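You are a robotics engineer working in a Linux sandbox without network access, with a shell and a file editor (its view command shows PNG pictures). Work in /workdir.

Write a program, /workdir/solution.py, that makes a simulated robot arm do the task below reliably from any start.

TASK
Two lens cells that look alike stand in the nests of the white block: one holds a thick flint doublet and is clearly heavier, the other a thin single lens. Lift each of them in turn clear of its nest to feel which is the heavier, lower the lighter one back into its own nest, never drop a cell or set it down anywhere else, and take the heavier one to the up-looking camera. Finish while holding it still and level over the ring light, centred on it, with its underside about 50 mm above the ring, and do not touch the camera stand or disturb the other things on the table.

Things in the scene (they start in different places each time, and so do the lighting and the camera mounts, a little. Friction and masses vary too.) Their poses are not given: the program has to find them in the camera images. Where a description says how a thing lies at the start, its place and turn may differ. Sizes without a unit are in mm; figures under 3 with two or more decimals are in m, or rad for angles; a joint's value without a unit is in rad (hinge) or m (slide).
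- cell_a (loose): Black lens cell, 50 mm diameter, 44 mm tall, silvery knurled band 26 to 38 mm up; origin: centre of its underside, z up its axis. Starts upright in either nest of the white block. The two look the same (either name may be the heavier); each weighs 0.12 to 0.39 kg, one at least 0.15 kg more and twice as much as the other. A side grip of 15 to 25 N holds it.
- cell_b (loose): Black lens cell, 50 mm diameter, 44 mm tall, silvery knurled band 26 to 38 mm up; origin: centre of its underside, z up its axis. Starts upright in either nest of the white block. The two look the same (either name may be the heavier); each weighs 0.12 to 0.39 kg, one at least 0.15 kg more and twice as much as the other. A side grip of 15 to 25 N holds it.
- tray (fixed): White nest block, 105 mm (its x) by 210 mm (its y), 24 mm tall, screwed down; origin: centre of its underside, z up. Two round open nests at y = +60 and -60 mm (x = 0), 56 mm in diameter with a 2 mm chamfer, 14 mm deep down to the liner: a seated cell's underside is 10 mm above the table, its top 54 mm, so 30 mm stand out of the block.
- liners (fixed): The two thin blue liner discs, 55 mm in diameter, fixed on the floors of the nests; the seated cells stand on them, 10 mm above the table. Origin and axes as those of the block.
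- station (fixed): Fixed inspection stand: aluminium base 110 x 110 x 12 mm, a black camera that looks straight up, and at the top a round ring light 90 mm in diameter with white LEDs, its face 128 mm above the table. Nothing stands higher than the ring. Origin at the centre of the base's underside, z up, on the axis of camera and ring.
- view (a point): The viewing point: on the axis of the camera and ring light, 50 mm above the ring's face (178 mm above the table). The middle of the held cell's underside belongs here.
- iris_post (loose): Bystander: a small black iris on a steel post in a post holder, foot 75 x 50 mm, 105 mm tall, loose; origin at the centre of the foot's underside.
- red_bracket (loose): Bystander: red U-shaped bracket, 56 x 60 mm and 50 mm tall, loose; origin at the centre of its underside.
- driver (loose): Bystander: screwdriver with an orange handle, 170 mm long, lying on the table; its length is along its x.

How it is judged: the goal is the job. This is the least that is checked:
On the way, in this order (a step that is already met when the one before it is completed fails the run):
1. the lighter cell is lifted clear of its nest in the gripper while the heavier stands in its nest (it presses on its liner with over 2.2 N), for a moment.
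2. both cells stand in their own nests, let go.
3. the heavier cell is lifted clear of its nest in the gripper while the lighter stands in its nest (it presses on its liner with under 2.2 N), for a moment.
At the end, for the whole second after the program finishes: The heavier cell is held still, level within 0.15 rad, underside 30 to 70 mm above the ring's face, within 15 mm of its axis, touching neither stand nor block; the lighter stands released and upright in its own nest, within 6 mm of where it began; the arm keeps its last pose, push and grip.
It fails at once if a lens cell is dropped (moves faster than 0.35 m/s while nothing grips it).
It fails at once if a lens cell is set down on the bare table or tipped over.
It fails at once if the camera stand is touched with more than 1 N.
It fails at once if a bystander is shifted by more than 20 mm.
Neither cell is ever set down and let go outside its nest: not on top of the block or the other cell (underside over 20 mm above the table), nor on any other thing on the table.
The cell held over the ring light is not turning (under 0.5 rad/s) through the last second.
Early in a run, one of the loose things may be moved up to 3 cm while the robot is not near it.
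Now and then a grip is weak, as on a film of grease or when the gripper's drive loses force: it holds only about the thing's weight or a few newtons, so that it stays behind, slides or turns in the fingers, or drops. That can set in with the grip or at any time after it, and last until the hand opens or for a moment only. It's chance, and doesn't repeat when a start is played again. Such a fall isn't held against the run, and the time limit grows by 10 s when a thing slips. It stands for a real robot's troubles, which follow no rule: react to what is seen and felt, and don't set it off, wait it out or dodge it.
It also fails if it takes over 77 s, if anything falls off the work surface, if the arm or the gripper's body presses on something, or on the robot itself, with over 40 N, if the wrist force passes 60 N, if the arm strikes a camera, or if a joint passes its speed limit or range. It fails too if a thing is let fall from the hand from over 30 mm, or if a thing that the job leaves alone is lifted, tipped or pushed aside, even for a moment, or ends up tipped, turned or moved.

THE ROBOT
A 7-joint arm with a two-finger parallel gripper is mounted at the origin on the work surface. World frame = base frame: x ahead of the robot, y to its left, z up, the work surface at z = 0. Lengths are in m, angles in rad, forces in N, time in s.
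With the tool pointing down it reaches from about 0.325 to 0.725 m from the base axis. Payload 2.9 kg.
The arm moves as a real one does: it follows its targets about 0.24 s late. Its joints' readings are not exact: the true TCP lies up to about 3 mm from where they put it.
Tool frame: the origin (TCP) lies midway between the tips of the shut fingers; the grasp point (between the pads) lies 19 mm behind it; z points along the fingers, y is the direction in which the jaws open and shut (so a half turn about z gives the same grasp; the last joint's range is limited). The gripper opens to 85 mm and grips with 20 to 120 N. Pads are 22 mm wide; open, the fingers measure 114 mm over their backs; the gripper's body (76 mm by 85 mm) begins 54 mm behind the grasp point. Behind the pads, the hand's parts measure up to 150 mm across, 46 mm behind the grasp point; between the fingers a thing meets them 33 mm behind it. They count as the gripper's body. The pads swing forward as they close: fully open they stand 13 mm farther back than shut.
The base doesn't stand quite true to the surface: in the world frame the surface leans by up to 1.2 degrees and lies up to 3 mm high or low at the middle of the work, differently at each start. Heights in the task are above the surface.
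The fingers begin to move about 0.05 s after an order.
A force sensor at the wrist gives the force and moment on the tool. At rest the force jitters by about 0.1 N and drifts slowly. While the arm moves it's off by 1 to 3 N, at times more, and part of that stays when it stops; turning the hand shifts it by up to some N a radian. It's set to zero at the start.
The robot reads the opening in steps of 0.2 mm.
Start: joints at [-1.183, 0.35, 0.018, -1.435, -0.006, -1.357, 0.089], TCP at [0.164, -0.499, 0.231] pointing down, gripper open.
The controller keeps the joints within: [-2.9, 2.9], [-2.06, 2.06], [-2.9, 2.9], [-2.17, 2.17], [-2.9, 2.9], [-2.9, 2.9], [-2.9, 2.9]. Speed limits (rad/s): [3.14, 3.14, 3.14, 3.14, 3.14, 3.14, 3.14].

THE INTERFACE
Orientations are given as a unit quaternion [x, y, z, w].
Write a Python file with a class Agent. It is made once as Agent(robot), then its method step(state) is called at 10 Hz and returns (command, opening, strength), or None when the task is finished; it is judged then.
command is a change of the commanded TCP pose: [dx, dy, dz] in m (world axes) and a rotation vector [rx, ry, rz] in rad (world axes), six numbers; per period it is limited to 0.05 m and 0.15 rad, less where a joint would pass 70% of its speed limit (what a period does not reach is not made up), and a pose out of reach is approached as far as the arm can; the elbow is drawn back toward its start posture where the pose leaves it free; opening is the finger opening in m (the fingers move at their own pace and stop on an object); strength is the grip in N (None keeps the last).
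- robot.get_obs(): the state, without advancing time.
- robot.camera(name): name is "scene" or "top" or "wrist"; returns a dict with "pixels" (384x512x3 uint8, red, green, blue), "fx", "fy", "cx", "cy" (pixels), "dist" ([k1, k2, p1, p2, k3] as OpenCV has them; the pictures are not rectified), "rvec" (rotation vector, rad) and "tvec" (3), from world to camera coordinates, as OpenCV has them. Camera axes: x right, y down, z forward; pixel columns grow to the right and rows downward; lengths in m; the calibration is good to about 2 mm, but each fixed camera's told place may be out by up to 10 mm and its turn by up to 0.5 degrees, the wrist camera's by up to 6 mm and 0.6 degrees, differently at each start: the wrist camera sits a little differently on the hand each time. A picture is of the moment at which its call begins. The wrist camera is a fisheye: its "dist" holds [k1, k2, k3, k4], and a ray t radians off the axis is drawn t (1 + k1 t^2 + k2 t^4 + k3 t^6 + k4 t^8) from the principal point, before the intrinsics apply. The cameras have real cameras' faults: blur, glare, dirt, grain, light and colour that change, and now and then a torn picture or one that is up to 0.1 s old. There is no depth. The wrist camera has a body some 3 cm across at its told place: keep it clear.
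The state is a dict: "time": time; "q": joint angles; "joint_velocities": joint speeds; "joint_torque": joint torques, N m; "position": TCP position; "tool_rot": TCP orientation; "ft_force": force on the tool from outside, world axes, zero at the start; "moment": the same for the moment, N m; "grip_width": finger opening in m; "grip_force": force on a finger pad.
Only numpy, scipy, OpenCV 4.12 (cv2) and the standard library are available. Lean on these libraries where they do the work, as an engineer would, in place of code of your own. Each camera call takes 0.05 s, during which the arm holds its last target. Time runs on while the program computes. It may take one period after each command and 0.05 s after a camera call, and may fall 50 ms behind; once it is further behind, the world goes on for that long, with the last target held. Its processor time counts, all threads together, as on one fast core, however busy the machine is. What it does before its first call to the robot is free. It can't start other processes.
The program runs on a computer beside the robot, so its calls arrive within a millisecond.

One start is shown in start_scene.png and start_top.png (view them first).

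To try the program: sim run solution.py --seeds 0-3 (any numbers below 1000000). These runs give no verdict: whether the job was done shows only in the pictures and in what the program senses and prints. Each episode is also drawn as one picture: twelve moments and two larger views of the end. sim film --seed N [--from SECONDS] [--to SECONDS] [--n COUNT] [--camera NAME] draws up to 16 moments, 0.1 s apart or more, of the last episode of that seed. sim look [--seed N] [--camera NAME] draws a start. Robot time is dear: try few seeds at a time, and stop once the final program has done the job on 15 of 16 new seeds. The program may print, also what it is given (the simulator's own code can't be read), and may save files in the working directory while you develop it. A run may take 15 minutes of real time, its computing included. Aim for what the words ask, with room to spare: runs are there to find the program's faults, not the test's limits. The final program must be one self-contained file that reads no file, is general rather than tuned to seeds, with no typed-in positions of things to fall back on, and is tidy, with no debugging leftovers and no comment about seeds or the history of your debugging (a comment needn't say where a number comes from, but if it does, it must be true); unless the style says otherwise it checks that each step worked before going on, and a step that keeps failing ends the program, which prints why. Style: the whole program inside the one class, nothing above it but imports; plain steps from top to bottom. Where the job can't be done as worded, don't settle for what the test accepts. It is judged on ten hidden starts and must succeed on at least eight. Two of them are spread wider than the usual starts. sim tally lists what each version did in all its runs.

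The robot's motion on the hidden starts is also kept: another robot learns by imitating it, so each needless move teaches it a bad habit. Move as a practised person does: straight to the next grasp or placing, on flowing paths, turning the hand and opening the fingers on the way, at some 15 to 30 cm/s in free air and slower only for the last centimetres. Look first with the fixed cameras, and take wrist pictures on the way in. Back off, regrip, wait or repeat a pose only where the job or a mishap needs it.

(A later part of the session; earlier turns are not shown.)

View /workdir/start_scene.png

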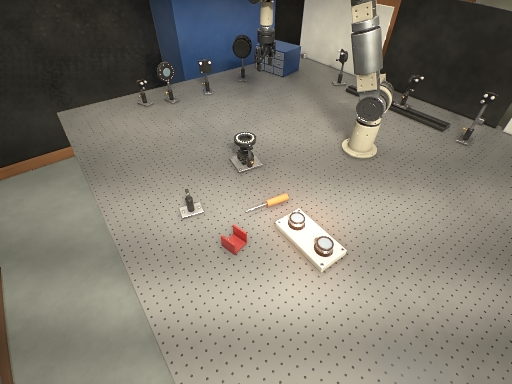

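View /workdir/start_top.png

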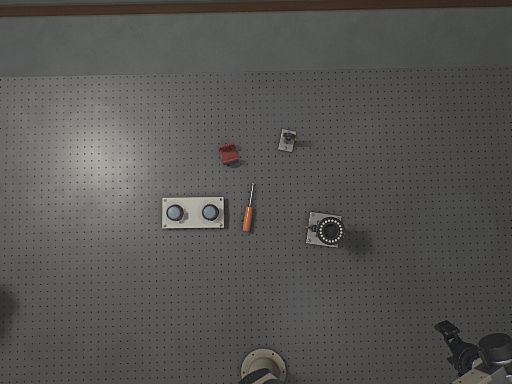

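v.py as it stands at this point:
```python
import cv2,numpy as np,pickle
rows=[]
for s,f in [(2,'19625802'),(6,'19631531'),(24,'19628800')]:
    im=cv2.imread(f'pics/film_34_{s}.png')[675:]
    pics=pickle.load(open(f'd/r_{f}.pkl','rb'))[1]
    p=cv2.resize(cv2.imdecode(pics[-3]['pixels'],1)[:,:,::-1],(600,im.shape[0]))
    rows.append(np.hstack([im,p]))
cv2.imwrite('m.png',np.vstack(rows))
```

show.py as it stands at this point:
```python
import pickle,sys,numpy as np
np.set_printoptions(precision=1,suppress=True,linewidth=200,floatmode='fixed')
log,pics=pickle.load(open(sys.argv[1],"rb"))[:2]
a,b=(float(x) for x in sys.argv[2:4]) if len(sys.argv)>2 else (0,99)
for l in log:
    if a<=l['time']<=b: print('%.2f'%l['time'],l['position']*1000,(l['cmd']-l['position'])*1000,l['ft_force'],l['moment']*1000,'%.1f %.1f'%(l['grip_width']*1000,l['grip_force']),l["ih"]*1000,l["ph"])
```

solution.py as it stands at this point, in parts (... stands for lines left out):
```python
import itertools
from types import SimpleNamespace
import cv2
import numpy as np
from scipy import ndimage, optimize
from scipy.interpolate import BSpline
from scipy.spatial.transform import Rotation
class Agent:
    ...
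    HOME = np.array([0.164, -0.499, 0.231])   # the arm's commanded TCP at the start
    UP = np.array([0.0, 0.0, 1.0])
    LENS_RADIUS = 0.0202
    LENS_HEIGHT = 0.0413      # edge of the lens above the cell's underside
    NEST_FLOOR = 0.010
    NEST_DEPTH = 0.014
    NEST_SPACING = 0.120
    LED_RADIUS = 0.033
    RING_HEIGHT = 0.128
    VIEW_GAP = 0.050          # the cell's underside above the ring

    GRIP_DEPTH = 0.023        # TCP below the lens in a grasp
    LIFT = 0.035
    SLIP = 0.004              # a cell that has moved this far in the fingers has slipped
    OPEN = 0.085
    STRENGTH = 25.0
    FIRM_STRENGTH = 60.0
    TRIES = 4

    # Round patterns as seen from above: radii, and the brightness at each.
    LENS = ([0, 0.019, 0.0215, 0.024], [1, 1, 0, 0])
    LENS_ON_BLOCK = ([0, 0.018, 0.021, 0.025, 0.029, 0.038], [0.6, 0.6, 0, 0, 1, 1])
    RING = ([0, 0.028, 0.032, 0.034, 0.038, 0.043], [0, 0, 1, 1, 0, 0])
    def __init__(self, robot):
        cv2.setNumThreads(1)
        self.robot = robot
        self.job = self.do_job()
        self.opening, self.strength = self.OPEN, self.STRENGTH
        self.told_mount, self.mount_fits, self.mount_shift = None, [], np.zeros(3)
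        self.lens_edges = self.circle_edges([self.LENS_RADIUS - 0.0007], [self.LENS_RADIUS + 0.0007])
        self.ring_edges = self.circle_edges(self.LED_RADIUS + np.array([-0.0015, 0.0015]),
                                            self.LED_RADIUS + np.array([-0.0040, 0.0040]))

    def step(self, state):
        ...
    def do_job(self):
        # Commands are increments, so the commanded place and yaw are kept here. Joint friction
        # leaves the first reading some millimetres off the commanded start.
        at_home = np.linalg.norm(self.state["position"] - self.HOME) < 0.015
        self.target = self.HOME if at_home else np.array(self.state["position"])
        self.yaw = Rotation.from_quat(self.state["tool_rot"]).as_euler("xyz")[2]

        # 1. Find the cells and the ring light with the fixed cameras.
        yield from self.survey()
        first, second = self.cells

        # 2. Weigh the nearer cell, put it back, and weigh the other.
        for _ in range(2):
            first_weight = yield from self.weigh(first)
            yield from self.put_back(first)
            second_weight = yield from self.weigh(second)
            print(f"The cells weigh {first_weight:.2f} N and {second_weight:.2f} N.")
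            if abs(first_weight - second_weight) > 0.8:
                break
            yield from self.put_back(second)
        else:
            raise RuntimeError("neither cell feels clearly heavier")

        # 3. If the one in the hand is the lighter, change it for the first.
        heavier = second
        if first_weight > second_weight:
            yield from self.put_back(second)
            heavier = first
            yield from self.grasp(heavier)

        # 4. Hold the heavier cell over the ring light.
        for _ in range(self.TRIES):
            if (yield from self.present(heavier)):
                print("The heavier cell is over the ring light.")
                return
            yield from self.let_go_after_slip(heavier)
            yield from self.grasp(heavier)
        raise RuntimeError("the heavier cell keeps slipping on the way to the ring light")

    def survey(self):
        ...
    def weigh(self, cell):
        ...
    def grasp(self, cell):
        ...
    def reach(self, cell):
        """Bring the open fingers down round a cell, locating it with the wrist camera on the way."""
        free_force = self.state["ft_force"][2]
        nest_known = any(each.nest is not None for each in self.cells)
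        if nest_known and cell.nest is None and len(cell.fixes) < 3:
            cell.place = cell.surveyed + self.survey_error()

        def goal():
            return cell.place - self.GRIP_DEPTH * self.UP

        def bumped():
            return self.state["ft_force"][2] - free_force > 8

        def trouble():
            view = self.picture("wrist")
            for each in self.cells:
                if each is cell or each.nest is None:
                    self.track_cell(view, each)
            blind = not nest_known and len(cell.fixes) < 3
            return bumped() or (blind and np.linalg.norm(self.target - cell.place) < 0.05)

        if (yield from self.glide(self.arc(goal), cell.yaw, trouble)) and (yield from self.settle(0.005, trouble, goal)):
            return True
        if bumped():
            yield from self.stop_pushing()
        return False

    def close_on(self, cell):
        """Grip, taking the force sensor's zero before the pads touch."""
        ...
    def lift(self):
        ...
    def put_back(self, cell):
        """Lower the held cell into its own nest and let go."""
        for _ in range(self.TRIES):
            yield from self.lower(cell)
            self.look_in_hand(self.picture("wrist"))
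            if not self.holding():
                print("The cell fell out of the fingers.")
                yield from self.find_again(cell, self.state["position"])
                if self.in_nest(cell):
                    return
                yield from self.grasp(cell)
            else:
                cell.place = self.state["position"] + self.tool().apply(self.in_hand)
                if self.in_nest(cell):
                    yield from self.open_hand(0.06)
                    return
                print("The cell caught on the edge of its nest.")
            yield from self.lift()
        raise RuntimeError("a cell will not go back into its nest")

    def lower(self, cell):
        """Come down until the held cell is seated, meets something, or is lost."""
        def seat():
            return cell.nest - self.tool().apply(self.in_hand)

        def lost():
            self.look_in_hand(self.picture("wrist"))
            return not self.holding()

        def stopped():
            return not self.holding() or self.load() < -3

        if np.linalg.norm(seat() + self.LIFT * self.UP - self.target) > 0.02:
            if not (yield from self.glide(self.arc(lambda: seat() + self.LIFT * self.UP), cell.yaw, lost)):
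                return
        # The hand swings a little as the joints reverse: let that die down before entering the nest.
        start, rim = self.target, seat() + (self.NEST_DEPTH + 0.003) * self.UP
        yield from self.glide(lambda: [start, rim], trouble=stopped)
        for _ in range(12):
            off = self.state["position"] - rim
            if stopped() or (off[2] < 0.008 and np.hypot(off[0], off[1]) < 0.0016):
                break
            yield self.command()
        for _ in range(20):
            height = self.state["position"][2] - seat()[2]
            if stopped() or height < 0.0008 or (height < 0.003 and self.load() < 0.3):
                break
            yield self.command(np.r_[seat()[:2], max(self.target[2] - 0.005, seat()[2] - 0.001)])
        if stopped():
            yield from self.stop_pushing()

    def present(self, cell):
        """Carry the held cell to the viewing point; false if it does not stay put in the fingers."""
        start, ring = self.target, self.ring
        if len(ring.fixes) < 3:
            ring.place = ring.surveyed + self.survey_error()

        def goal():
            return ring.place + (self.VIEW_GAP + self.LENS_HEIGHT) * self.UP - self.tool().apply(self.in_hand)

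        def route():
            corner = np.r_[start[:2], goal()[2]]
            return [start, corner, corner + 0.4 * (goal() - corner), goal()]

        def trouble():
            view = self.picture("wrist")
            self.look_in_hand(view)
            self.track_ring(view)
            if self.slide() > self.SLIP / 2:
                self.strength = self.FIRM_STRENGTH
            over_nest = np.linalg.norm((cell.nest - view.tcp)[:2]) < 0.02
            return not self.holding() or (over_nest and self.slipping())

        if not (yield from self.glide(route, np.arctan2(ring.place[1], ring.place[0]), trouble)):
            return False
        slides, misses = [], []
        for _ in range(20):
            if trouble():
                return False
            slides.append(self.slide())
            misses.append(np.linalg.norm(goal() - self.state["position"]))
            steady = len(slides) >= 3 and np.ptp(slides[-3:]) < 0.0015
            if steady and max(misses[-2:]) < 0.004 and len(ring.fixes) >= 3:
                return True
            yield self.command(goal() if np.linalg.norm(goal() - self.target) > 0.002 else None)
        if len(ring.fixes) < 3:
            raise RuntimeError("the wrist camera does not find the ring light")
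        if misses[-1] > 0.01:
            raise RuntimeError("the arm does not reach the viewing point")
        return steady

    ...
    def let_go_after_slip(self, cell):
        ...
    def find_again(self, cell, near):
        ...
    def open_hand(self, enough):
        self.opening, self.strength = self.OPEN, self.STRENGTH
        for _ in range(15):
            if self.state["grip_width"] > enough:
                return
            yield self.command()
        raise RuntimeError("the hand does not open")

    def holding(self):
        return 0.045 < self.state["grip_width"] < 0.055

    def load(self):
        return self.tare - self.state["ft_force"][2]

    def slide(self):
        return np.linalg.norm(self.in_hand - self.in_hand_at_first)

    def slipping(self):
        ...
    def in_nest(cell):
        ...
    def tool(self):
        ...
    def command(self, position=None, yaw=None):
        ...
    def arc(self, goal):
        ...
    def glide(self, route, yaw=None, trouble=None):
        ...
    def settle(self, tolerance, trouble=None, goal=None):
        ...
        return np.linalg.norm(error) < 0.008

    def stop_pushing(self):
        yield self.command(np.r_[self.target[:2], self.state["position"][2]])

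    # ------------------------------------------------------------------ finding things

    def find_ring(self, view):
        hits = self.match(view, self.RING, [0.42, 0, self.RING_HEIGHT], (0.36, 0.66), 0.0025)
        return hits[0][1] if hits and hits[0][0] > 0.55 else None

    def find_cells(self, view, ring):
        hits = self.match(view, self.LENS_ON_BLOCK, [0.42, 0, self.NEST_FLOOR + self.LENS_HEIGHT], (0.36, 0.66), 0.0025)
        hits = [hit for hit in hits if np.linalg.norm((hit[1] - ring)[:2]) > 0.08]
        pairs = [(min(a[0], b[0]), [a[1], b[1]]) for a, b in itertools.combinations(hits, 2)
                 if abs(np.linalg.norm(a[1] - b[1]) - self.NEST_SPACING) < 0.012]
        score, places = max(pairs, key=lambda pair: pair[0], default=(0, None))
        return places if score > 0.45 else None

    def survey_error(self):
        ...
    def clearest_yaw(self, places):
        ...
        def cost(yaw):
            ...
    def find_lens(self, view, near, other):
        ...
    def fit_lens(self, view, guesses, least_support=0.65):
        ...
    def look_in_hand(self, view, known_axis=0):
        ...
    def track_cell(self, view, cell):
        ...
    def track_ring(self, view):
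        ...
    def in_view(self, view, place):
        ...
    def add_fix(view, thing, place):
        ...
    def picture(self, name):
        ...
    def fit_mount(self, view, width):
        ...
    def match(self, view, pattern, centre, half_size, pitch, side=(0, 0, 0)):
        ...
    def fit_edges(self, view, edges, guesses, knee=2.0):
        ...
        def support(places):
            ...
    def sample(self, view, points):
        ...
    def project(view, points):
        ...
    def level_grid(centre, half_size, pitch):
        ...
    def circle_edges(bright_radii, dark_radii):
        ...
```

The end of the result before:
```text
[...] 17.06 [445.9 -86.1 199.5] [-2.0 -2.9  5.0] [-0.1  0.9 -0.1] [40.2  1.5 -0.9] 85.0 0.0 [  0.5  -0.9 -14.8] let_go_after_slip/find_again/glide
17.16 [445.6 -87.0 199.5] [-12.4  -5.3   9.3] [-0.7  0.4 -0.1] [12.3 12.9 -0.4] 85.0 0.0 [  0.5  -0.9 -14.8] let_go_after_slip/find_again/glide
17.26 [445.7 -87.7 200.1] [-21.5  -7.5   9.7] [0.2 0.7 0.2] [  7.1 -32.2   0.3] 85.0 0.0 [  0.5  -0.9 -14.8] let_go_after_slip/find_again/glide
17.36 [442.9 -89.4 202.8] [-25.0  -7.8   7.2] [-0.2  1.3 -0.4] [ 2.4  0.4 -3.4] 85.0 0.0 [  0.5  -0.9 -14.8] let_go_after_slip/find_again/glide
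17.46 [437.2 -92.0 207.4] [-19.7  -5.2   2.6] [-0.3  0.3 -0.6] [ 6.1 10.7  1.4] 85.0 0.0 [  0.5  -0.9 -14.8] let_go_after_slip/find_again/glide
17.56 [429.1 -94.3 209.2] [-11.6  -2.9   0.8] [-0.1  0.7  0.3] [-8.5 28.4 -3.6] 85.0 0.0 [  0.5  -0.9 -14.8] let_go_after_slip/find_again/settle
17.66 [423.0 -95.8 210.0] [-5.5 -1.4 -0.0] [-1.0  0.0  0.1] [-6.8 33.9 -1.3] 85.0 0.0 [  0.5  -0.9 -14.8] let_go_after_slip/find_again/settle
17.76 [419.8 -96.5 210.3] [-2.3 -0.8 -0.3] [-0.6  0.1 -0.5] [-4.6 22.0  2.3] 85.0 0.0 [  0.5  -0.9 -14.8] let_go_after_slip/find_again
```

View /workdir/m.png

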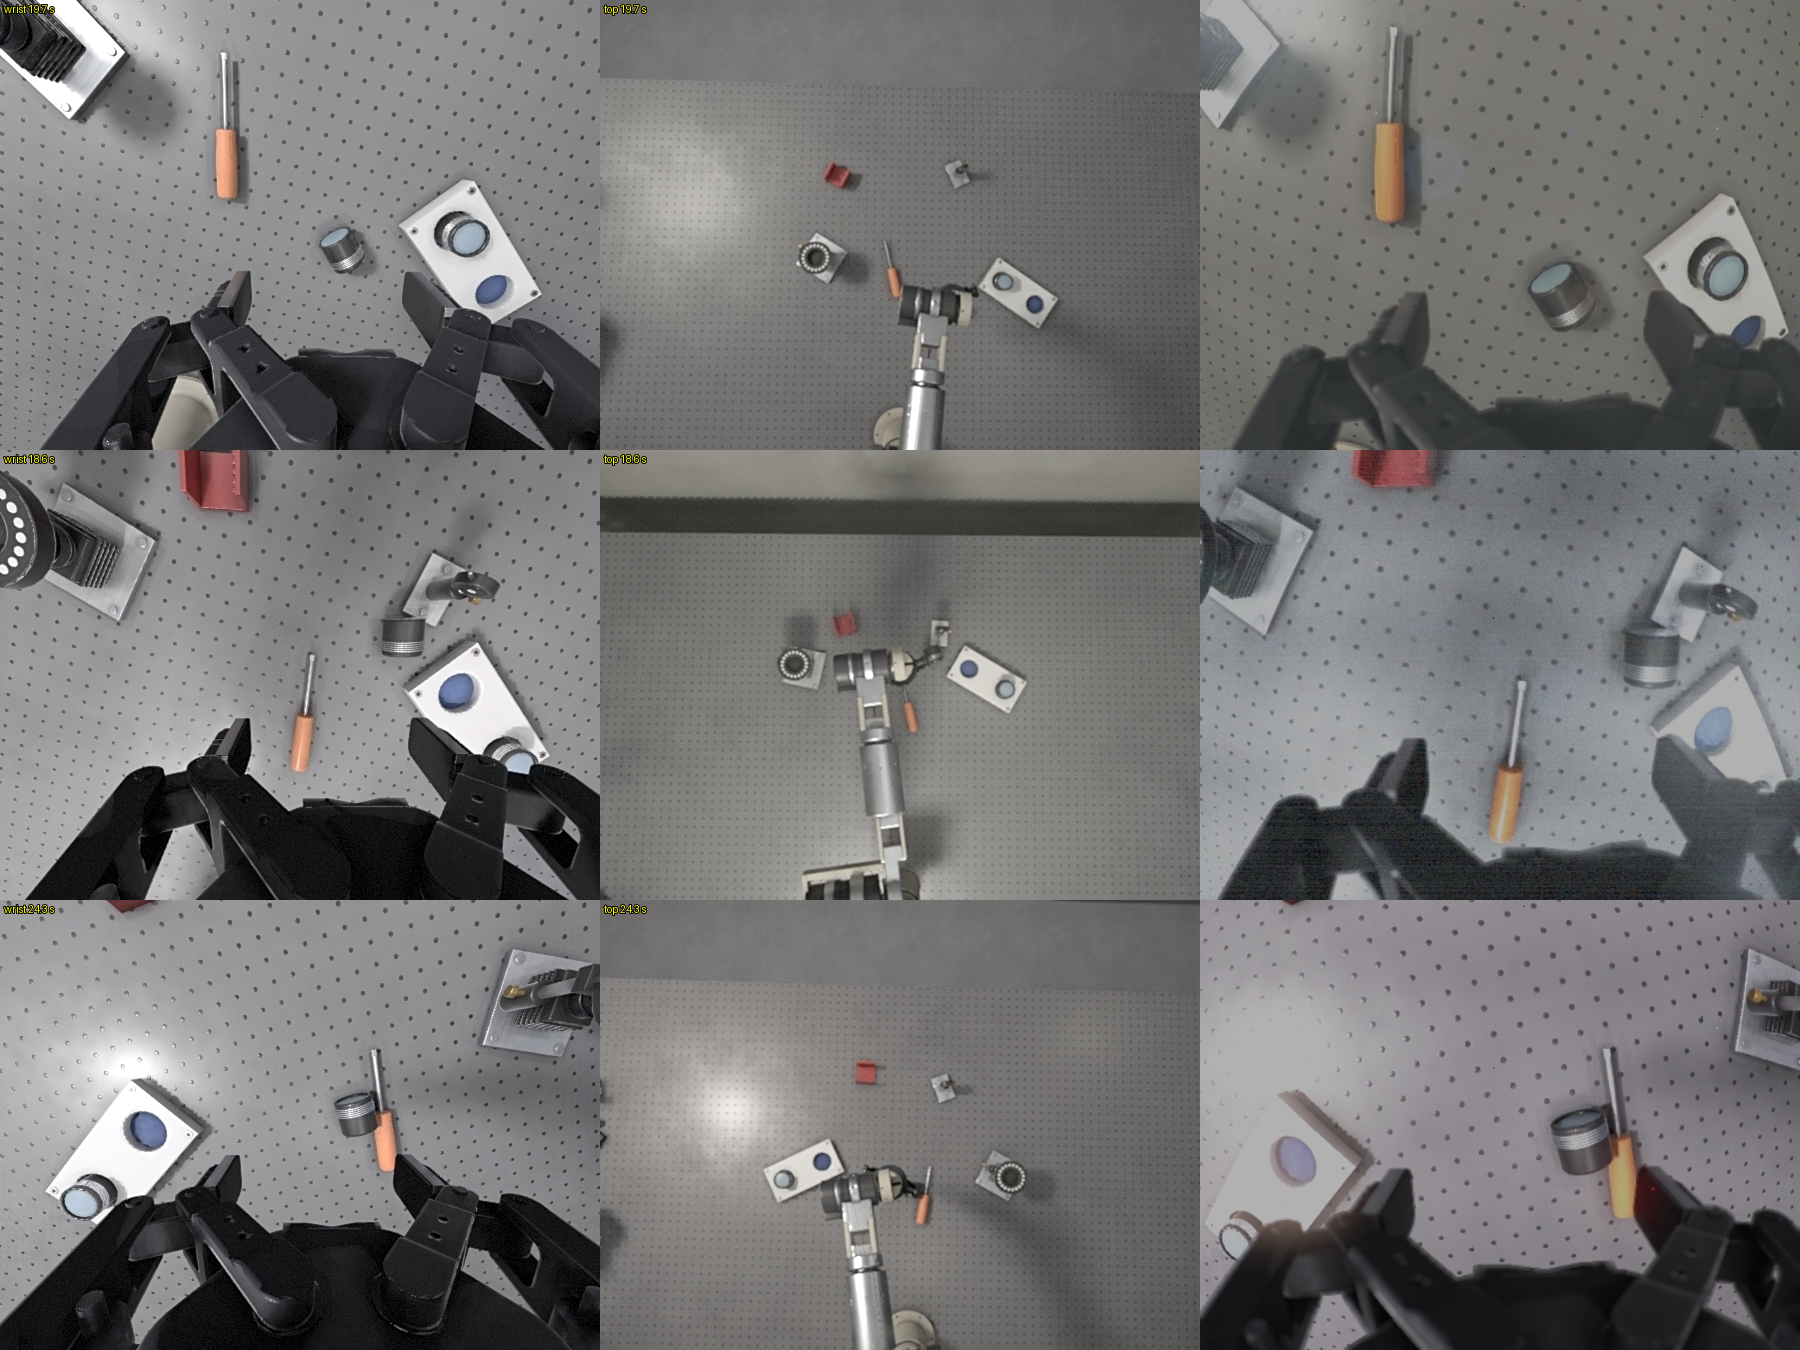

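```bash
cd /workdir; python3 - <<'E'
s=open('solution.py').read()
a=s.index('    def lower(');b=s.index('    def present(')
s=s[:a]+'''    def lower(self, cell):
        """Come down until the held cell is seated, meets something, or is lost."""
        def seat(height=0.0):
            return cell.nest - self.tool().apply(self.in_hand) + height * self.UP

        def lost():
            self.look_in_hand(self.picture("wrist"))
            return not self.holding()

        def pushing():
            return self.load() < -3

        if np.linalg.norm(seat(self.LIFT) - self.target) > 0.02:
            if not (yield from self.glide(self.arc(lambda: seat(self.LIFT)), cell.yaw, lost)):
                return

        # The hand swings a little as the joints reverse: let that die down before entering the nest.
        rim, lined_up = self.NEST_DEPTH + 0.003, False
        for count in range(25):
            off = self.state["position"] - seat()
            if lost() or pushing():
                yield from self.stop_pushing()
                return
            if off[2] < 0.0008 or (off[2] < 0.003 and self.load() < 0.3):
                return
            lined_up = lined_up or count > 10 or (off[2] < rim + 0.01 and np.hypot(off[0], off[1]) < 0.0018)
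            height = self.target[2] - seat()[2]
            yield self.command(seat(max(height - 0.008, -0.001) if lined_up else max(height - 0.012, rim)))

'''+s[b:]
old='''            yield from self.lower(cell)
            self.look_in_hand(self.picture("wrist"))
'''
assert old in s
s=s.replace(old,'''            yield from self.lower(cell)
''')
open('solution.py','w').write(s)
E
cat > inj.py <<'E'

Base2=Agent
class Agent(Base2):
    done=False
    def step(s,st):
        o=super().step(st)
        if o is not None and s.log[-1]['ph'].startswith('present') and not s.done:
            if st['position'][2]>0.075:
                print('INJECT',st['time'],st['position']); s.done=True; o=(o[0],0.055,o[2])
        return o
E
cat solution.py devtail.py inj.py > devinj.py; sim run devinj.py --seeds 100,102,107
```

```text
seed 100: ran (15.45 s, 0.45 s of it while the program computed)
  peaks (forces smoothed over 0.04 s; joint_speed as a share of its limit): {'wrist_N': 6.85, 'joint_speed': 0.17}
  printed:
    The cells weigh 1.46 N and 3.83 N.
    INJECT 10.625 [ 0.62035491 -0.13114457  0.08770306]
    The cell slipped in the fingers; putting it down for a new grip.
    The cell fell out of the fingers.
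    Giving up: the cell is not to be seen standing upright.
    /workdir/d/r_19715628.pkl mount [5.3, -0.1, 1.8] inhand [-0.2, -0.5, -14.2] ring [565.2, 125.3, 127.1] 0 prior err [0.0, 0.0, 0.0] spacing 119.8
seed 102: ran (21.52 s, 0.33 s of it while the program computed)
  peaks (forces smoothed over 0.04 s; joint_speed as a share of its limit): {'wrist_N': 6.5, 'joint_speed': 0.21}
  printed:
    The cell slipped in the fingers; putting it down for a new grip.
    The cells weigh 1.33 N and 3.65 N.
    INJECT 13.7083 [ 0.46773239 -0.11294487  0.08687689]
    The cell slipped in the fingers; putting it down for a new grip.
    The cell fell out of the fingers.
    The heavier cell is over the ring light.
    /workdir/d/r_19747749.pkl mount [-0.8, 0.2, -5.2] inhand [0.7, -0.3, -22.1] ring [522.4, 228.2, 129.8] 9 prior err [-1.0, -3.4, -4.6] spacing 120.0
seed 107: ran (15.82 s, 0.47 s of it while the program computed)
  peaks (forces smoothed over 0.04 s; joint_speed as a share of its limit): {'wrist_N': 6.32, 'joint_speed': 0.16}
  printed:
    The cells weigh 1.47 N and 3.61 N.
    INJECT 10.8167 [ 0.5434369  -0.21736456  0.08903232]
    The cell slipped in the fingers; putting it down for a new grip.
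    The cell fell out of the fingers.
    Giving up: the cell is not to be seen standing upright.
    /workdir/d/r_19717463.pkl mount [1.4, -2.4, -0.7] inhand [0.6, -0.2, -14.3] ring [502.7, 115.0, 129.0] 0 prior err [0.0, 0.0, 0.0] spacing 120.0
seed 100 drawn, picture: /workdir/pics/film_37_100.png
seed 102 drawn, picture: /workdir/pics/film_37_102.png
seed 107 drawn, picture: /workdir/pics/film_37_107.png
3 run
```

```bash
cd /workdir; cat > v.py <<'E'
import cv2,numpy as np,pickle
rows=[]
for s,f,t in [(100,'19715628',10.6),(107,'19717463',10.8),(102,'19747749',13.7)]:
    pics=[p for p in pickle.load(open(f'd/r_{f}.pkl','rb'))[1] if p['st']['time']>t]
    rows.append(np.hstack([cv2.imdecode(pics[i]['pixels'],1)[:,:,::-1] for i in (2,3,4,6)]))
cv2.imwrite('m.png',np.vstack(rows))
E
python3 v.py; python3 show.py d/r_19715628.pkl 4.5 8;python3 show.py d/r_19715628.pkl 10.4 13
```

View /workdir/m.png

```text
4.58 [ 571.6 -238.3   59.8] [ 0.1 -0.9  3.1] [ 0.5  0.0 -1.4] [-4.4  9.6 -4.5] 49.1 26.5 [  2.9  -0.1 -23.7] weigh/lift/settle
4.67 [ 571.4 -238.6   61.5] [ 0.3 -0.6  1.4] [ 0.5  0.4 -1.3] [13.5  4.8  3.7] 49.1 26.5 [  2.9  -0.1 -23.7] weigh
4.78 [ 571.3 -238.7   62.3] [ 0.4 -0.4  0.6] [ 0.3  0.3 -1.1] [ 8.7  3.4 -4.7] 49.1 26.5 [  2.9  -0.1 -23.7] weigh
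4.88 [ 571.2 -238.8   62.8] [ 0.5 -0.3  0.2] [ 0.5  0.5 -1.1] [ 3.3 -1.3 -0.9] 49.1 26.5 [  2.9  -0.1 -23.7] weigh
4.97 [ 571.3 -238.9   63.2] [ 0.4 -0.3 -0.3] [ 0.1  0.4 -1.2] [10.5  7.9 -5.4] 49.1 26.5 [  2.9  -0.1 -23.7] weigh
5.08 [ 571.3 -239.0   63.6] [ 0.3 -0.2 -0.6] [ 0.1  0.3 -1.4] [ 0.5 -0.3 -5.0] 49.1 26.5 [  2.9  -0.1 -23.7] weigh
5.17 [ 571.4 -239.1   63.9] [ -2.5   0.6 -13.0] [ 0.3  0.4 -1.1] [0.4 0.0 4.7] 49.1 26.5 [  2.9  -0.2 -23.7] put_back/lower
5.38 [ 571.4 -239.1   64.4] [ -2.5   0.7 -20.3] [ 0.0  0.4 -1.1] [18.6 15.5 -0.5] 49.1 26.5 [  2.9  -0.2 -23.7] put_back/lower
5.53 [ 573.7 -240.3   63.3] [ -4.8   1.9 -19.2] [ 0.5  0.1 -0.2] [ -7.4 -22.7  -1.5] 49.1 26.5 [  2.9  -0.2 -23.8] put_back/lower
5.67 [ 570.7 -239.1   53.2] [-1.8  0.6 -9.3] [ 0.3  0.1 -1.6] [ 8.8 15.9 -0.4] 49.1 26.5 [  2.9  -0.2 -23.9] put_back/lower
5.83 [ 569.1 -238.6   47.6] [ -0.1   0.2 -11.7] [ 0.5  0.2 -0.9] [5.0 3.8 4.2] 49.1 26.5 [  2.9  -0.2 -23.9] put_back/lower
5.97 [ 568.8 -238.5   45.4] [  0.1   0.0 -17.4] [ 0.4  0.3 -0.6] [ 2.3 12.0 -1.4] 49.1 26.5 [  2.9  -0.2 -23.9] put_back/lower
6.12 [ 568.6 -238.3   40.6] [  0.3  -0.1 -14.6] [-0.0 -0.0 -0.4] [ 9.2 20.6  4.0] 49.1 26.5 [  2.9  -0.2 -23.8] put_back/lower
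6.28 [ 568.4 -238.2   33.7] [ 0.5 -0.2 -7.6] [ 0.4  0.7 -1.0] [ 4.7 14.3 -4.4] 49.1 26.5 [  2.9  -0.2 -23.8] put_back/lower
6.42 [ 568.4 -238.3   29.0] [ 0.5 -0.2 -3.0] [ 0.1  0.3 -1.1] [ 8.9  7.8 -4.7] 49.1 26.5 [  2.9  -0.2 -23.8] put_back/lower
6.58 [ 568.5 -238.3   27.2] [ 0.5 -0.1 -1.2] [ 0.2  0.3 -0.9] [ 5.4 10.9  1.0] 49.1 26.5 [  2.9  -0.2 -23.8] put_back/open_hand
6.72 [ 568.5 -238.3   26.8] [ 0.4 -0.1 -0.7] [0.6 0.3 0.2] [ 5.9  1.1 -2.2] 54.9 0.0 [  2.9  -0.2 -23.8] put_back/open_hand
6.83 [ 568.3 -238.3   26.5] [ 1.0  0.6 13.0] [0.3 0.2 0.2] [1.8 7.4 5.4] 69.2 0.0 [  2.9  -0.2 -23.8] weigh/grasp/reach/glide
6.97 [ 568.0 -238.1   26.2] [ 5.3  8.3 38.6] [0.4 0.3 0.3] [ 6.8  6.7 -1.5] 85.0 0.0 [  2.9  -0.2 -23.8] weigh/grasp/reach/glide
7.12 [ 565.5 -236.5   27.0] [23.1 36.9 57.7] [ 0.3  0.2 -1.6] [ 4.4 12.0 -2.6] 85.0 0.0 [  2.9  -0.2 -23.8] weigh/grasp/reach/glide
7.28 [ 569.2 -233.5   46.1] [35.2 65.1 37.5] [ 0.7 -1.0  0.4] [-31.0   2.9   1.2] 85.0 0.0 [  2.9  -0.2 -23.8] weigh/grasp/reach/glide
7.42 [ 578.4 -219.8   68.3] [37.3 74.2  2.0] [-0.2  0.3 -0.1] [-44.6  21.4   0.8] 85.0 0.0 [  2.9  -0.2 -23.8] weigh/grasp/reach/glide
7.58 [ 594.2 -189.2   78.5] [ 26.4  54.1 -28.5] [ 1.3 -1.1 -0.1] [-43.7 -11.0  -5.1] 85.0 0.0 [  2.9  -0.2 -23.8] weigh/grasp/reach/glide
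7.72 [ 609.3 -157.2   80.1] [ 12.3  25.1 -47.2] [1.5 1.5 0.8] [118.4 -38.3   1.4] 85.0 0.0 [  2.9  -0.2 -23.8] weigh/grasp/reach/glide
7.88 [ 616.0 -142.3   65.0] [  5.6  10.4 -37.1] [ 0.5 -0.5  0.6] [12.6 15.6 -0.7] 85.0 0.0 [  2.9  -0.2 -23.8] weigh/grasp/reach/glide
10.47 [ 620.4 -130.5   69.2] [-0.5  6.7 73.3] [ 0.2 -0.3 -4.4] [  2.3 -29.8   0.2] 48.9 26.9 [ -0.2  -0.2 -21.7] present/glide
10.62 [ 620.4 -131.1   87.7] [-3.8 22.8 93.4] [ 0.4  1.0 -4.9] [ 15.5 -33.2  -3.1] 48.9 26.9 [ -0.2  -0.1 -21.6] present/glide
10.78 [ 620.0 -129.8  118.4] [-0.8  8.9 59.0] [ 0.4 -0.2  0.6] [  1.6 -19.9   3.3] 54.3 0.0 [ -0.2  -0.5 -14.2] let_go_after_slip/put_back/lower/glide
10.97 [ 618.9 -117.5  164.0] [  2.5 -13.2 -10.5] [0.1 0.5 2.0] [ 6.6 16.4 -0.0] 49.1 0.0 [ -0.2  -0.5 -14.2] let_go_after_slip/put_back/lower/glide
11.12 [ 619.4 -113.3  174.4] [  2.0 -17.4 -20.9] [ 0.1  1.0 -0.0] [40.9 -9.1  4.6] 26.8 0.0 [ -0.2  -0.5 -14.2] let_go_after_slip/put_back/find_again/open_hand
11.28 [ 620.5 -122.1  169.9] [  0.9  -8.6 -16.4] [ 0.6  1.1 -0.5] [11.1 -0.6  3.1] 17.7 0.0 [ -0.2  -0.5 -14.2] let_go_after_slip/put_back/find_again/open_hand
11.38 [ 621.9 -127.9  164.2] [ -0.5  -2.8 -10.7] [0.7 0.2 0.0] [-0.2  6.0 -5.1] 32.5 0.0 [ -0.2  -0.5 -14.2] let_go_after_slip/put_back/find_again/open_hand
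11.47 [ 621.7 -133.2  160.3] [-0.3  2.5 -6.8] [1.1 0.5 0.8] [9.5 0.9 2.5] 47.4 0.0 [ -0.2  -0.5 -14.2] let_go_after_slip/put_back/find_again/open_hand
11.57 [ 620.6 -136.0  157.5] [ 0.7  5.2 -3.9] [ 0.6  0.1 -0.0] [-31.4   8.0  -3.0] 62.1 0.0 [ -0.2  -0.5 -14.2] let_go_after_slip/put_back/find_again/open_hand
11.68 [ 620.9 -133.7  155.7] [ 0.4  3.0 -2.2] [ 0.1  0.8 -0.4] [14.9  3.5  5.0] 76.1 0.0 [ -0.2  -0.5 -14.2] let_go_after_slip/put_back/find_again/open_hand
11.78 [ 620.9 -132.6  154.9] [-0.2  7.9 -1.3] [ 0.4  0.5 -0.0] [ 9.1 -1.5 -3.4] 85.0 0.0 [ -0.2  -0.5 -14.2] let_go_after_slip/put_back/find_again/glide
11.88 [ 620.9 -131.8  154.4] [-1.1 15.2 -0.8] [ 0.2  0.4 -0.1] [ 7.4 -2.6 -1.2] 85.0 0.0 [ -0.2  -0.5 -14.2] let_go_after_slip/put_back/find_again/glide
11.97 [ 620.4 -130.3  153.5] [-1.0 17.0  0.0] [0.3 0.2 0.3] [-28.4   6.5  -4.5] 85.0 0.0 [ -0.2  -0.5 -14.2] let_go_after_slip/put_back/find_again/glide
12.07 [ 619.8 -124.9  151.4] [-0.4 11.6  2.1] [0.2 0.3 0.1] [ 0.4  3.7 -5.4] 85.0 0.0 [ -0.2  -0.5 -14.2] let_go_after_slip/put_back/find_again/settle
12.18 [ 619.2 -118.9  149.5] [0.2 5.6 4.0] [-0.2  0.7  0.3] [14.2  4.9  0.2] 85.0 0.0 [ -0.2  -0.5 -14.2] let_go_after_slip/put_back/find_again/settle
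12.28 [ 619.3 -114.1  150.3] [0.1 0.9 3.2] [-0.1  0.4  0.2] [13.5  1.1 -3.8] 85.0 0.0 [ -0.2  -0.5 -14.2] let_go_after_slip/put_back/find_again
12.50 [ 619.5 -110.3  152.8] [-0.1 -2.9  0.7] [ 0.3  0.7 -0.0] [ 8.3  1.7 -1.6] 85.0 0.0 [ -0.2  -0.5 -14.2] let_go_after_slip/put_back/find_again
12.72 [ 618.6 -114.4  153.6] [0.7 1.2 5.9] [ 0.5  0.6 -0.0] [18.6  4.2 -0.3] 85.0 0.0 [ -0.2  -0.5 -14.2] let_go_after_slip/put_back/find_again/glide
12.82 [ 618.3 -115.7  153.7] [ 0.2  2.7 17.8] [ 0.1  0.2 -0.2] [-8.5  0.4 -2.1] 85.0 0.0 [ -0.2  -0.5 -14.2] let_go_after_slip/put_back/find_again/glide
12.93 [ 618.3 -115.5  154.6] [-3.0  3.1 33.2] [ 0.3  0.5 -0.0] [  9.8 -22.8   0.4] 85.0 0.0 [ -0.2  -0.5 -14.2] let_go_after_slip/put_back/find_again/glide
```

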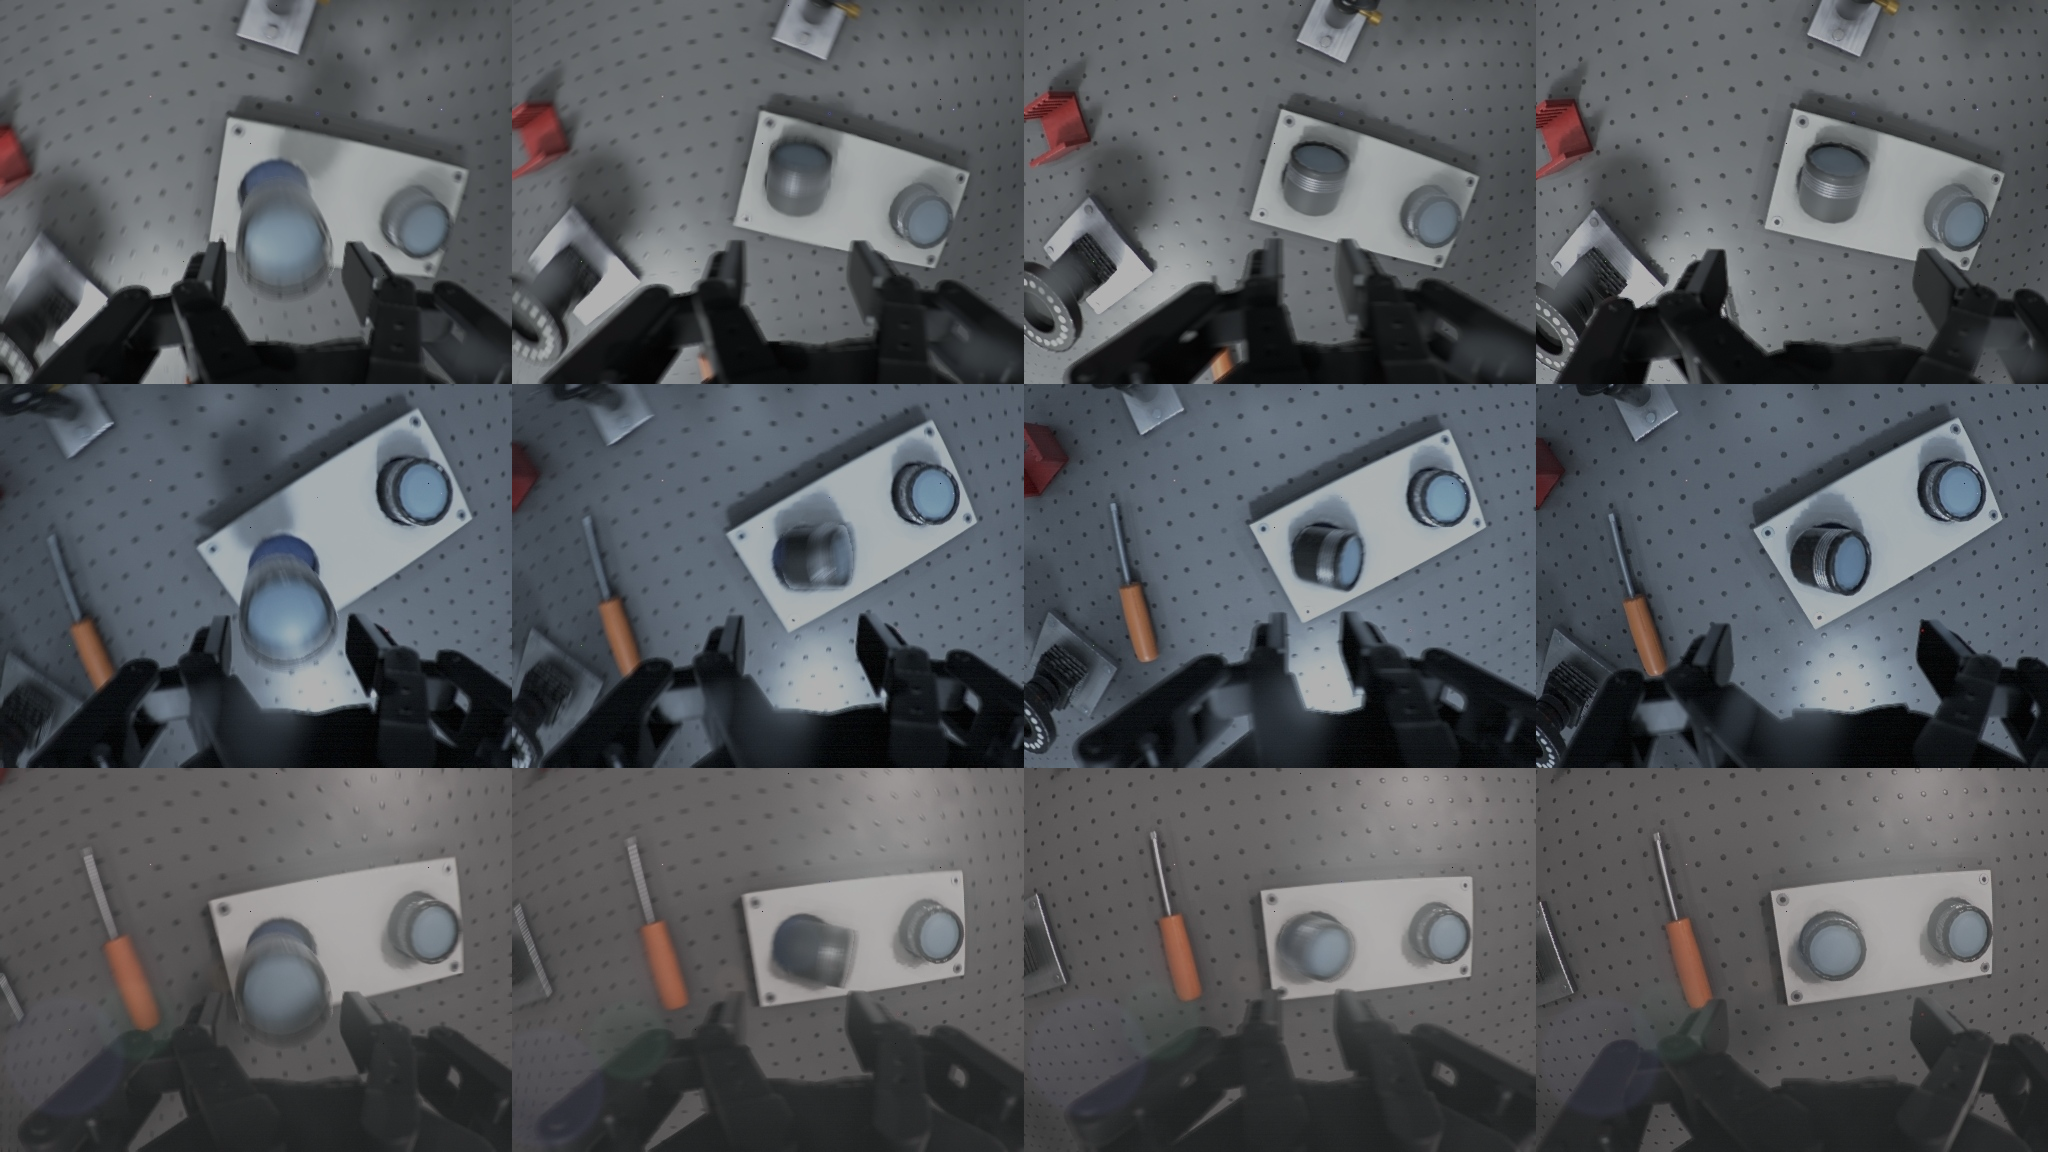

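```bash
cd /workdir; python3 - <<'E'
s=open('solution.py').read()
def rep(a,b,n=1):
    global s
    assert s.count(a)==n,(a,s.count(a))
    s=s.replace(a,b)
rep('''                print("The heavier cell is over the ring light.")
''','''                off = 1000 * (self.held_place() - self.LENS_HEIGHT * self.UP - self.ring.place)
                print(f"The heavier cell is {off[2]:.0f} mm above the ring, {np.hypot(*off[:2]):.0f} mm off its axis.")
''')
rep('''cell.place = self.state["position"] + self.tool().apply(self.in_hand)''','''cell.place = self.held_place()''')
rep('''    def load(self):''','''    def held_place(self):
        return self.state["position"] + self.tool().apply(self.in_hand)

    def load(self):''')
rep('''        self.opening, self.strength = self.OPEN, self.STRENGTH
        self.told_mount''','''        self.opening, self.strength = self.OPEN, self.STRENGTH
        self.in_hand = self.in_hand_at_first = None     # the held cell's lens in the tool frame
        self.told_mount''')
rep('''        if (yield from self.glide(self.arc(goal), cell.yaw, trouble)) and (yield from self.settle(0.005, trouble, goal)):
            return True
''','''        if (yield from self.glide(self.arc(goal), cell.yaw, trouble)):
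            if (yield from self.settle(0.005, trouble, goal)):
                return True
''')
rep('''        hits = self.match(view, self.RING, [0.42, 0, self.RING_HEIGHT], (0.36, 0.66), 0.0025)''','''        hits = self.search_workspace(view, self.RING, self.RING_HEIGHT)''')
rep('''self.match(view, self.LENS_ON_BLOCK, [0.42, 0, self.NEST_FLOOR + self.LENS_HEIGHT], (0.36, 0.66), 0.0025)''','''self.search_workspace(view, self.LENS_ON_BLOCK, self.NEST_FLOOR + self.LENS_HEIGHT)''')
rep('''    def find_ring(''','''    def search_workspace(self, view, pattern, height):
        """Match a pattern over the table in front of the arm."""
        return self.match(view, pattern, [0.42, 0, height], (0.36, 0.66), 0.0025)

    def find_ring(''')
rep("LIFT = 0.035\n","LIFT = 0.035              # for weighing\n")
open('solution.py','w').write(s)
E
awk 'length>120{print FILENAME": "FNR": "length}' solution.py; sed -n 1,330p solution.py
```

```text
import itertools
from types import SimpleNamespace

import cv2
import numpy as np
from scipy import ndimage, optimize
from scipy.interpolate import BSpline
from scipy.spatial.transform import Rotation


class Agent:
    """Weighs two lens cells in the hand and holds the heavier over the ring light.

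    A cell's place is the centre of its lens, the ring's place the centre of its LEDs.
    Steps that take time are generators which yield one command per period.
    """

    HOME = np.array([0.164, -0.499, 0.231])   # the arm's commanded TCP at the start
    UP = np.array([0.0, 0.0, 1.0])

    LENS_RADIUS = 0.0202
    LENS_HEIGHT = 0.0413      # edge of the lens above the cell's underside
    NEST_FLOOR = 0.010
    NEST_DEPTH = 0.014
    NEST_SPACING = 0.120
    LED_RADIUS = 0.033
    RING_HEIGHT = 0.128
    VIEW_GAP = 0.050          # the cell's underside above the ring

    GRIP_DEPTH = 0.023        # TCP below the lens in a grasp
    LIFT = 0.035              # for weighing
    SLIP = 0.004              # a cell that has moved this far in the fingers has slipped
    OPEN = 0.085
    STRENGTH = 25.0
    FIRM_STRENGTH = 60.0
    TRIES = 4

    # Round patterns as seen from above: radii, and the brightness at each.
    LENS = ([0, 0.019, 0.0215, 0.024], [1, 1, 0, 0])
    LENS_ON_BLOCK = ([0, 0.018, 0.021, 0.025, 0.029, 0.038], [0.6, 0.6, 0, 0, 1, 1])
    RING = ([0, 0.028, 0.032, 0.034, 0.038, 0.043], [0, 0, 1, 1, 0, 0])

    def __init__(self, robot):
        cv2.setNumThreads(1)
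        self.robot = robot
        self.job = self.do_job()
        self.opening, self.strength = self.OPEN, self.STRENGTH
        self.in_hand = self.in_hand_at_first = None     # the held cell's lens in the tool frame
        self.told_mount, self.mount_fits, self.mount_shift = None, [], np.zeros(3)
        self.lens_edges = self.circle_edges([self.LENS_RADIUS - 0.0007], [self.LENS_RADIUS + 0.0007])
        self.ring_edges = self.circle_edges(self.LED_RADIUS + np.array([-0.0015, 0.0015]),
                                            self.LED_RADIUS + np.array([-0.0040, 0.0040]))

    def step(self, state):
        self.state = state
        try:
            return next(self.job, None)
        except RuntimeError as why:
            print(f"Giving up: {why}.")
            return None

    # ------------------------------------------------------------------ the job

    def do_job(self):
        # Commands are increments, so the commanded place and yaw are kept here. Joint friction
        # leaves the first reading some millimetres off the commanded start.
        at_home = np.linalg.norm(self.state["position"] - self.HOME) < 0.015
        self.target = self.HOME if at_home else np.array(self.state["position"])
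        self.yaw = Rotation.from_quat(self.state["tool_rot"]).as_euler("xyz")[2]

        # 1. Find the cells and the ring light with the fixed cameras.
        yield from self.survey()
        first, second = self.cells

        # 2. Weigh the nearer cell, put it back, and weigh the other.
        for _ in range(2):
            first_weight = yield from self.weigh(first)
            yield from self.put_back(first)
            second_weight = yield from self.weigh(second)
            print(f"The cells weigh {first_weight:.2f} N and {second_weight:.2f} N.")
            if abs(first_weight - second_weight) > 0.8:
                break
            yield from self.put_back(second)
        else:
            raise RuntimeError("neither cell feels clearly heavier")

        # 3. If the one in the hand is the lighter, change it for the first.
        heavier = second
        if first_weight > second_weight:
            yield from self.put_back(second)
            heavier = first
            yield from self.grasp(heavier)

        # 4. Hold the heavier cell over the ring light.
        for _ in range(self.TRIES):
            if (yield from self.present(heavier)):
                off = 1000 * (self.held_place() - self.LENS_HEIGHT * self.UP - self.ring.place)
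                print(f"The heavier cell is {off[2]:.0f} mm above the ring, {np.hypot(*off[:2]):.0f} mm off its axis.")
                return
            yield from self.let_go_after_slip(heavier)
            yield from self.grasp(heavier)
        raise RuntimeError("the heavier cell keeps slipping on the way to the ring light")

    def survey(self):
        for name in ("top", "top", "top", "scene", "top", "scene"):
            self.overview = self.picture(name)
            ring = self.find_ring(self.overview)
            places = None if ring is None else self.find_cells(self.overview, ring)
            if places is not None:
                break
            yield self.command()
        else:
            raise RuntimeError("the fixed cameras do not show both cells and the ring light")
        places = sorted(places, key=lambda place: np.linalg.norm(place - self.target))
        yaw = self.clearest_yaw(places)
        self.cells = [SimpleNamespace(place=place, surveyed=place, fixes=[], nest=None, yaw=yaw) for place in places]
        self.ring = SimpleNamespace(place=ring, surveyed=ring, fixes=[])

    def weigh(self, cell):
        """Lift a cell clear of its nest and return its weight, still holding it."""
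        for _ in range(self.TRIES):
            yield from self.grasp(cell)
            yield from self.lift()
            loads = []
            while len(loads) < 5 and self.holding():
                yield self.command()
                loads.append(self.load())
            self.look_in_hand(self.picture("wrist"))
            if self.holding() and not self.slipping() and np.median(loads) > 0.3:
                return np.median(loads)
            yield from self.let_go_after_slip(cell)
        raise RuntimeError("a cell keeps slipping when it is lifted")

    def grasp(self, cell):
        for _ in range(self.TRIES):
            if (yield from self.reach(cell)) and (yield from self.close_on(cell)):
                if not self.slipping():
                    return
                print("The grip is weak; gripping again.")
                yield from self.open_hand(0.06)
            else:
                print("The cell is not where it was expected; looking again.")
                yield from self.find_again(cell, cell.place)
        raise RuntimeError("a cell cannot be grasped")

    def reach(self, cell):
        """Bring the open fingers down round a cell, locating it with the wrist camera on the way."""
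        free_force = self.state["ft_force"][2]
        nest_known = any(each.nest is not None for each in self.cells)
        if nest_known and cell.nest is None and len(cell.fixes) < 3:
            cell.place = cell.surveyed + self.survey_error()

        def goal():
            return cell.place - self.GRIP_DEPTH * self.UP

        def bumped():
            return self.state["ft_force"][2] - free_force > 8

        def trouble():
            view = self.picture("wrist")
            for each in self.cells:
                if each is cell or each.nest is None:
                    self.track_cell(view, each)
            blind = not nest_known and len(cell.fixes) < 3
            return bumped() or (blind and np.linalg.norm(self.target - cell.place) < 0.05)

        if (yield from self.glide(self.arc(goal), cell.yaw, trouble)):
            if (yield from self.settle(0.005, trouble, goal)):
                return True
        if bumped():
            yield from self.stop_pushing()
        return False

    def close_on(self, cell):
        """Grip, taking the force sensor's zero before the pads touch."""
        self.opening, self.strength = 0.0, self.STRENGTH
        unloaded = [self.state["ft_force"][2]]
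        for _ in range(10):
            width = self.state["grip_width"]
            yield self.command()
            if self.state["grip_width"] > 0.06:
                unloaded.append(self.state["ft_force"][2])
            elif self.state["grip_force"] > 0.6 * self.STRENGTH or width - self.state["grip_width"] < 0.0005:
                break
        if not self.holding():
            return False
        self.tare = np.mean(unloaded)
        self.in_hand = self.tool().inv().apply(cell.place - self.state["position"])
        self.look_in_hand(self.picture("wrist"), known_axis=2)
        self.in_hand_at_first = self.in_hand
        if cell.nest is None:
            cell.nest = cell.place
        cell.fixes = []
        return True

    def lift(self):
        start = self.target
        yield from self.glide(lambda: [start, start + self.LIFT * self.UP])
        yield from self.settle(0.003, lambda: not self.holding())

    def put_back(self, cell):
        """Lower the held cell into its own nest and let go."""
        for _ in range(self.TRIES):
            yield from self.lower(cell)
            if not self.holding():
                print("The cell fell out of the fingers.")
                yield from self.find_again(cell, self.state["position"])
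                if self.in_nest(cell):
                    return
                yield from self.grasp(cell)
            else:
                cell.place = self.held_place()
                if self.in_nest(cell):
                    yield from self.open_hand(0.06)
                    return
                print("The cell caught on the edge of its nest.")
            yield from self.lift()
        raise RuntimeError("a cell will not go back into its nest")

    def lower(self, cell):
        """Come down until the held cell is seated, meets something, or is lost."""
        def seat(height=0.0):
            return cell.nest - self.tool().apply(self.in_hand) + height * self.UP

        def lost():
            self.look_in_hand(self.picture("wrist"))
            return not self.holding()

        def pushing():
            return self.load() < -3

        if np.linalg.norm(seat(self.LIFT) - self.target) > 0.02:
            if not (yield from self.glide(self.arc(lambda: seat(self.LIFT)), cell.yaw, lost)):
                return

        # The hand swings a little as the joints reverse: let that die down before entering the nest.
        rim, lined_up = self.NEST_DEPTH + 0.003, False
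        for count in range(25):
            off = self.state["position"] - seat()
            if lost() or pushing():
                yield from self.stop_pushing()
                return
            if off[2] < 0.0008 or (off[2] < 0.003 and self.load() < 0.3):
                return
            lined_up = lined_up or count > 10 or (off[2] < rim + 0.01 and np.hypot(off[0], off[1]) < 0.0018)
            height = self.target[2] - seat()[2]
            yield self.command(seat(max(height - 0.008, -0.001) if lined_up else max(height - 0.012, rim)))

    def present(self, cell):
        """Carry the held cell to the viewing point; false if it does not stay put in the fingers."""
        start, ring = self.target, self.ring
        if len(ring.fixes) < 3:
            ring.place = ring.surveyed + self.survey_error()

        def goal():
            return ring.place + (self.VIEW_GAP + self.LENS_HEIGHT) * self.UP - self.tool().apply(self.in_hand)

        def route():
            corner = np.r_[start[:2], goal()[2]]
            return [start, corner, corner + 0.4 * (goal() - corner), goal()]

        def trouble():
            view = self.picture("wrist")
            self.look_in_hand(view)
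            self.track_ring(view)
            if self.slide() > self.SLIP / 2:
                self.strength = self.FIRM_STRENGTH
            over_nest = np.linalg.norm((cell.nest - view.tcp)[:2]) < 0.02
            return not self.holding() or (over_nest and self.slipping())

        if not (yield from self.glide(route, np.arctan2(ring.place[1], ring.place[0]), trouble)):
            return False
        slides, misses = [], []
        for _ in range(20):
            if trouble():
                return False
            slides.append(self.slide())
            misses.append(np.linalg.norm(goal() - self.state["position"]))
            steady = len(slides) >= 3 and np.ptp(slides[-3:]) < 0.0015
            if steady and max(misses[-2:]) < 0.004 and len(ring.fixes) >= 3:
                return True
            yield self.command(goal() if np.linalg.norm(goal() - self.target) > 0.002 else None)
        if len(ring.fixes) < 3:
            raise RuntimeError("the wrist camera does not find the ring light")
        if misses[-1] > 0.01:
            raise RuntimeError("the arm does not reach the viewing point")
        return steady

    # ------------------------------------------------------------------ mishaps

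    def let_go_after_slip(self, cell):
        """End up with the hand open and the cell's place known."""
        if self.holding():
            print("The cell slipped in the fingers; putting it down for a new grip.")
            yield from self.put_back(cell)
        else:
            print("The cell fell out of the fingers.")
            yield from self.find_again(cell, self.state["position"])

    def find_again(self, cell, near):
        """Open the hand and look for an upright cell below a point, from higher up if need be."""
        other = next(each for each in self.cells if each is not cell)
        back = self.tool().apply([-0.03, 0, 0])
        yield from self.open_hand(0.08)
        for spot in (np.r_[near[:2], max(self.target[2], cell.place[2] + 0.012)], np.r_[near[:2], 0.21] + back):
            start = self.target
            yield from self.glide(lambda: [start, np.r_[start[:2], spot[2]], spot])
            yield from self.settle(0.005)
            for _ in range(2):
                place = self.find_lens(self.picture("wrist"), near, other.place)
                if place is not None:
                    cell.place, cell.fixes = place, []
                    if cell.nest is None:
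                        cell.nest = place
                    if not self.in_nest(cell):
                        cell.yaw = self.clearest_yaw([place - self.survey_error()])
                    return
                yield self.command()
        raise RuntimeError("the cell is not to be seen standing upright")

    # ------------------------------------------------------------------ the hand

    def open_hand(self, enough):
        self.opening, self.strength = self.OPEN, self.STRENGTH
        for _ in range(15):
            if self.state["grip_width"] > enough:
                return
            yield self.command()
        raise RuntimeError("the hand does not open")
```

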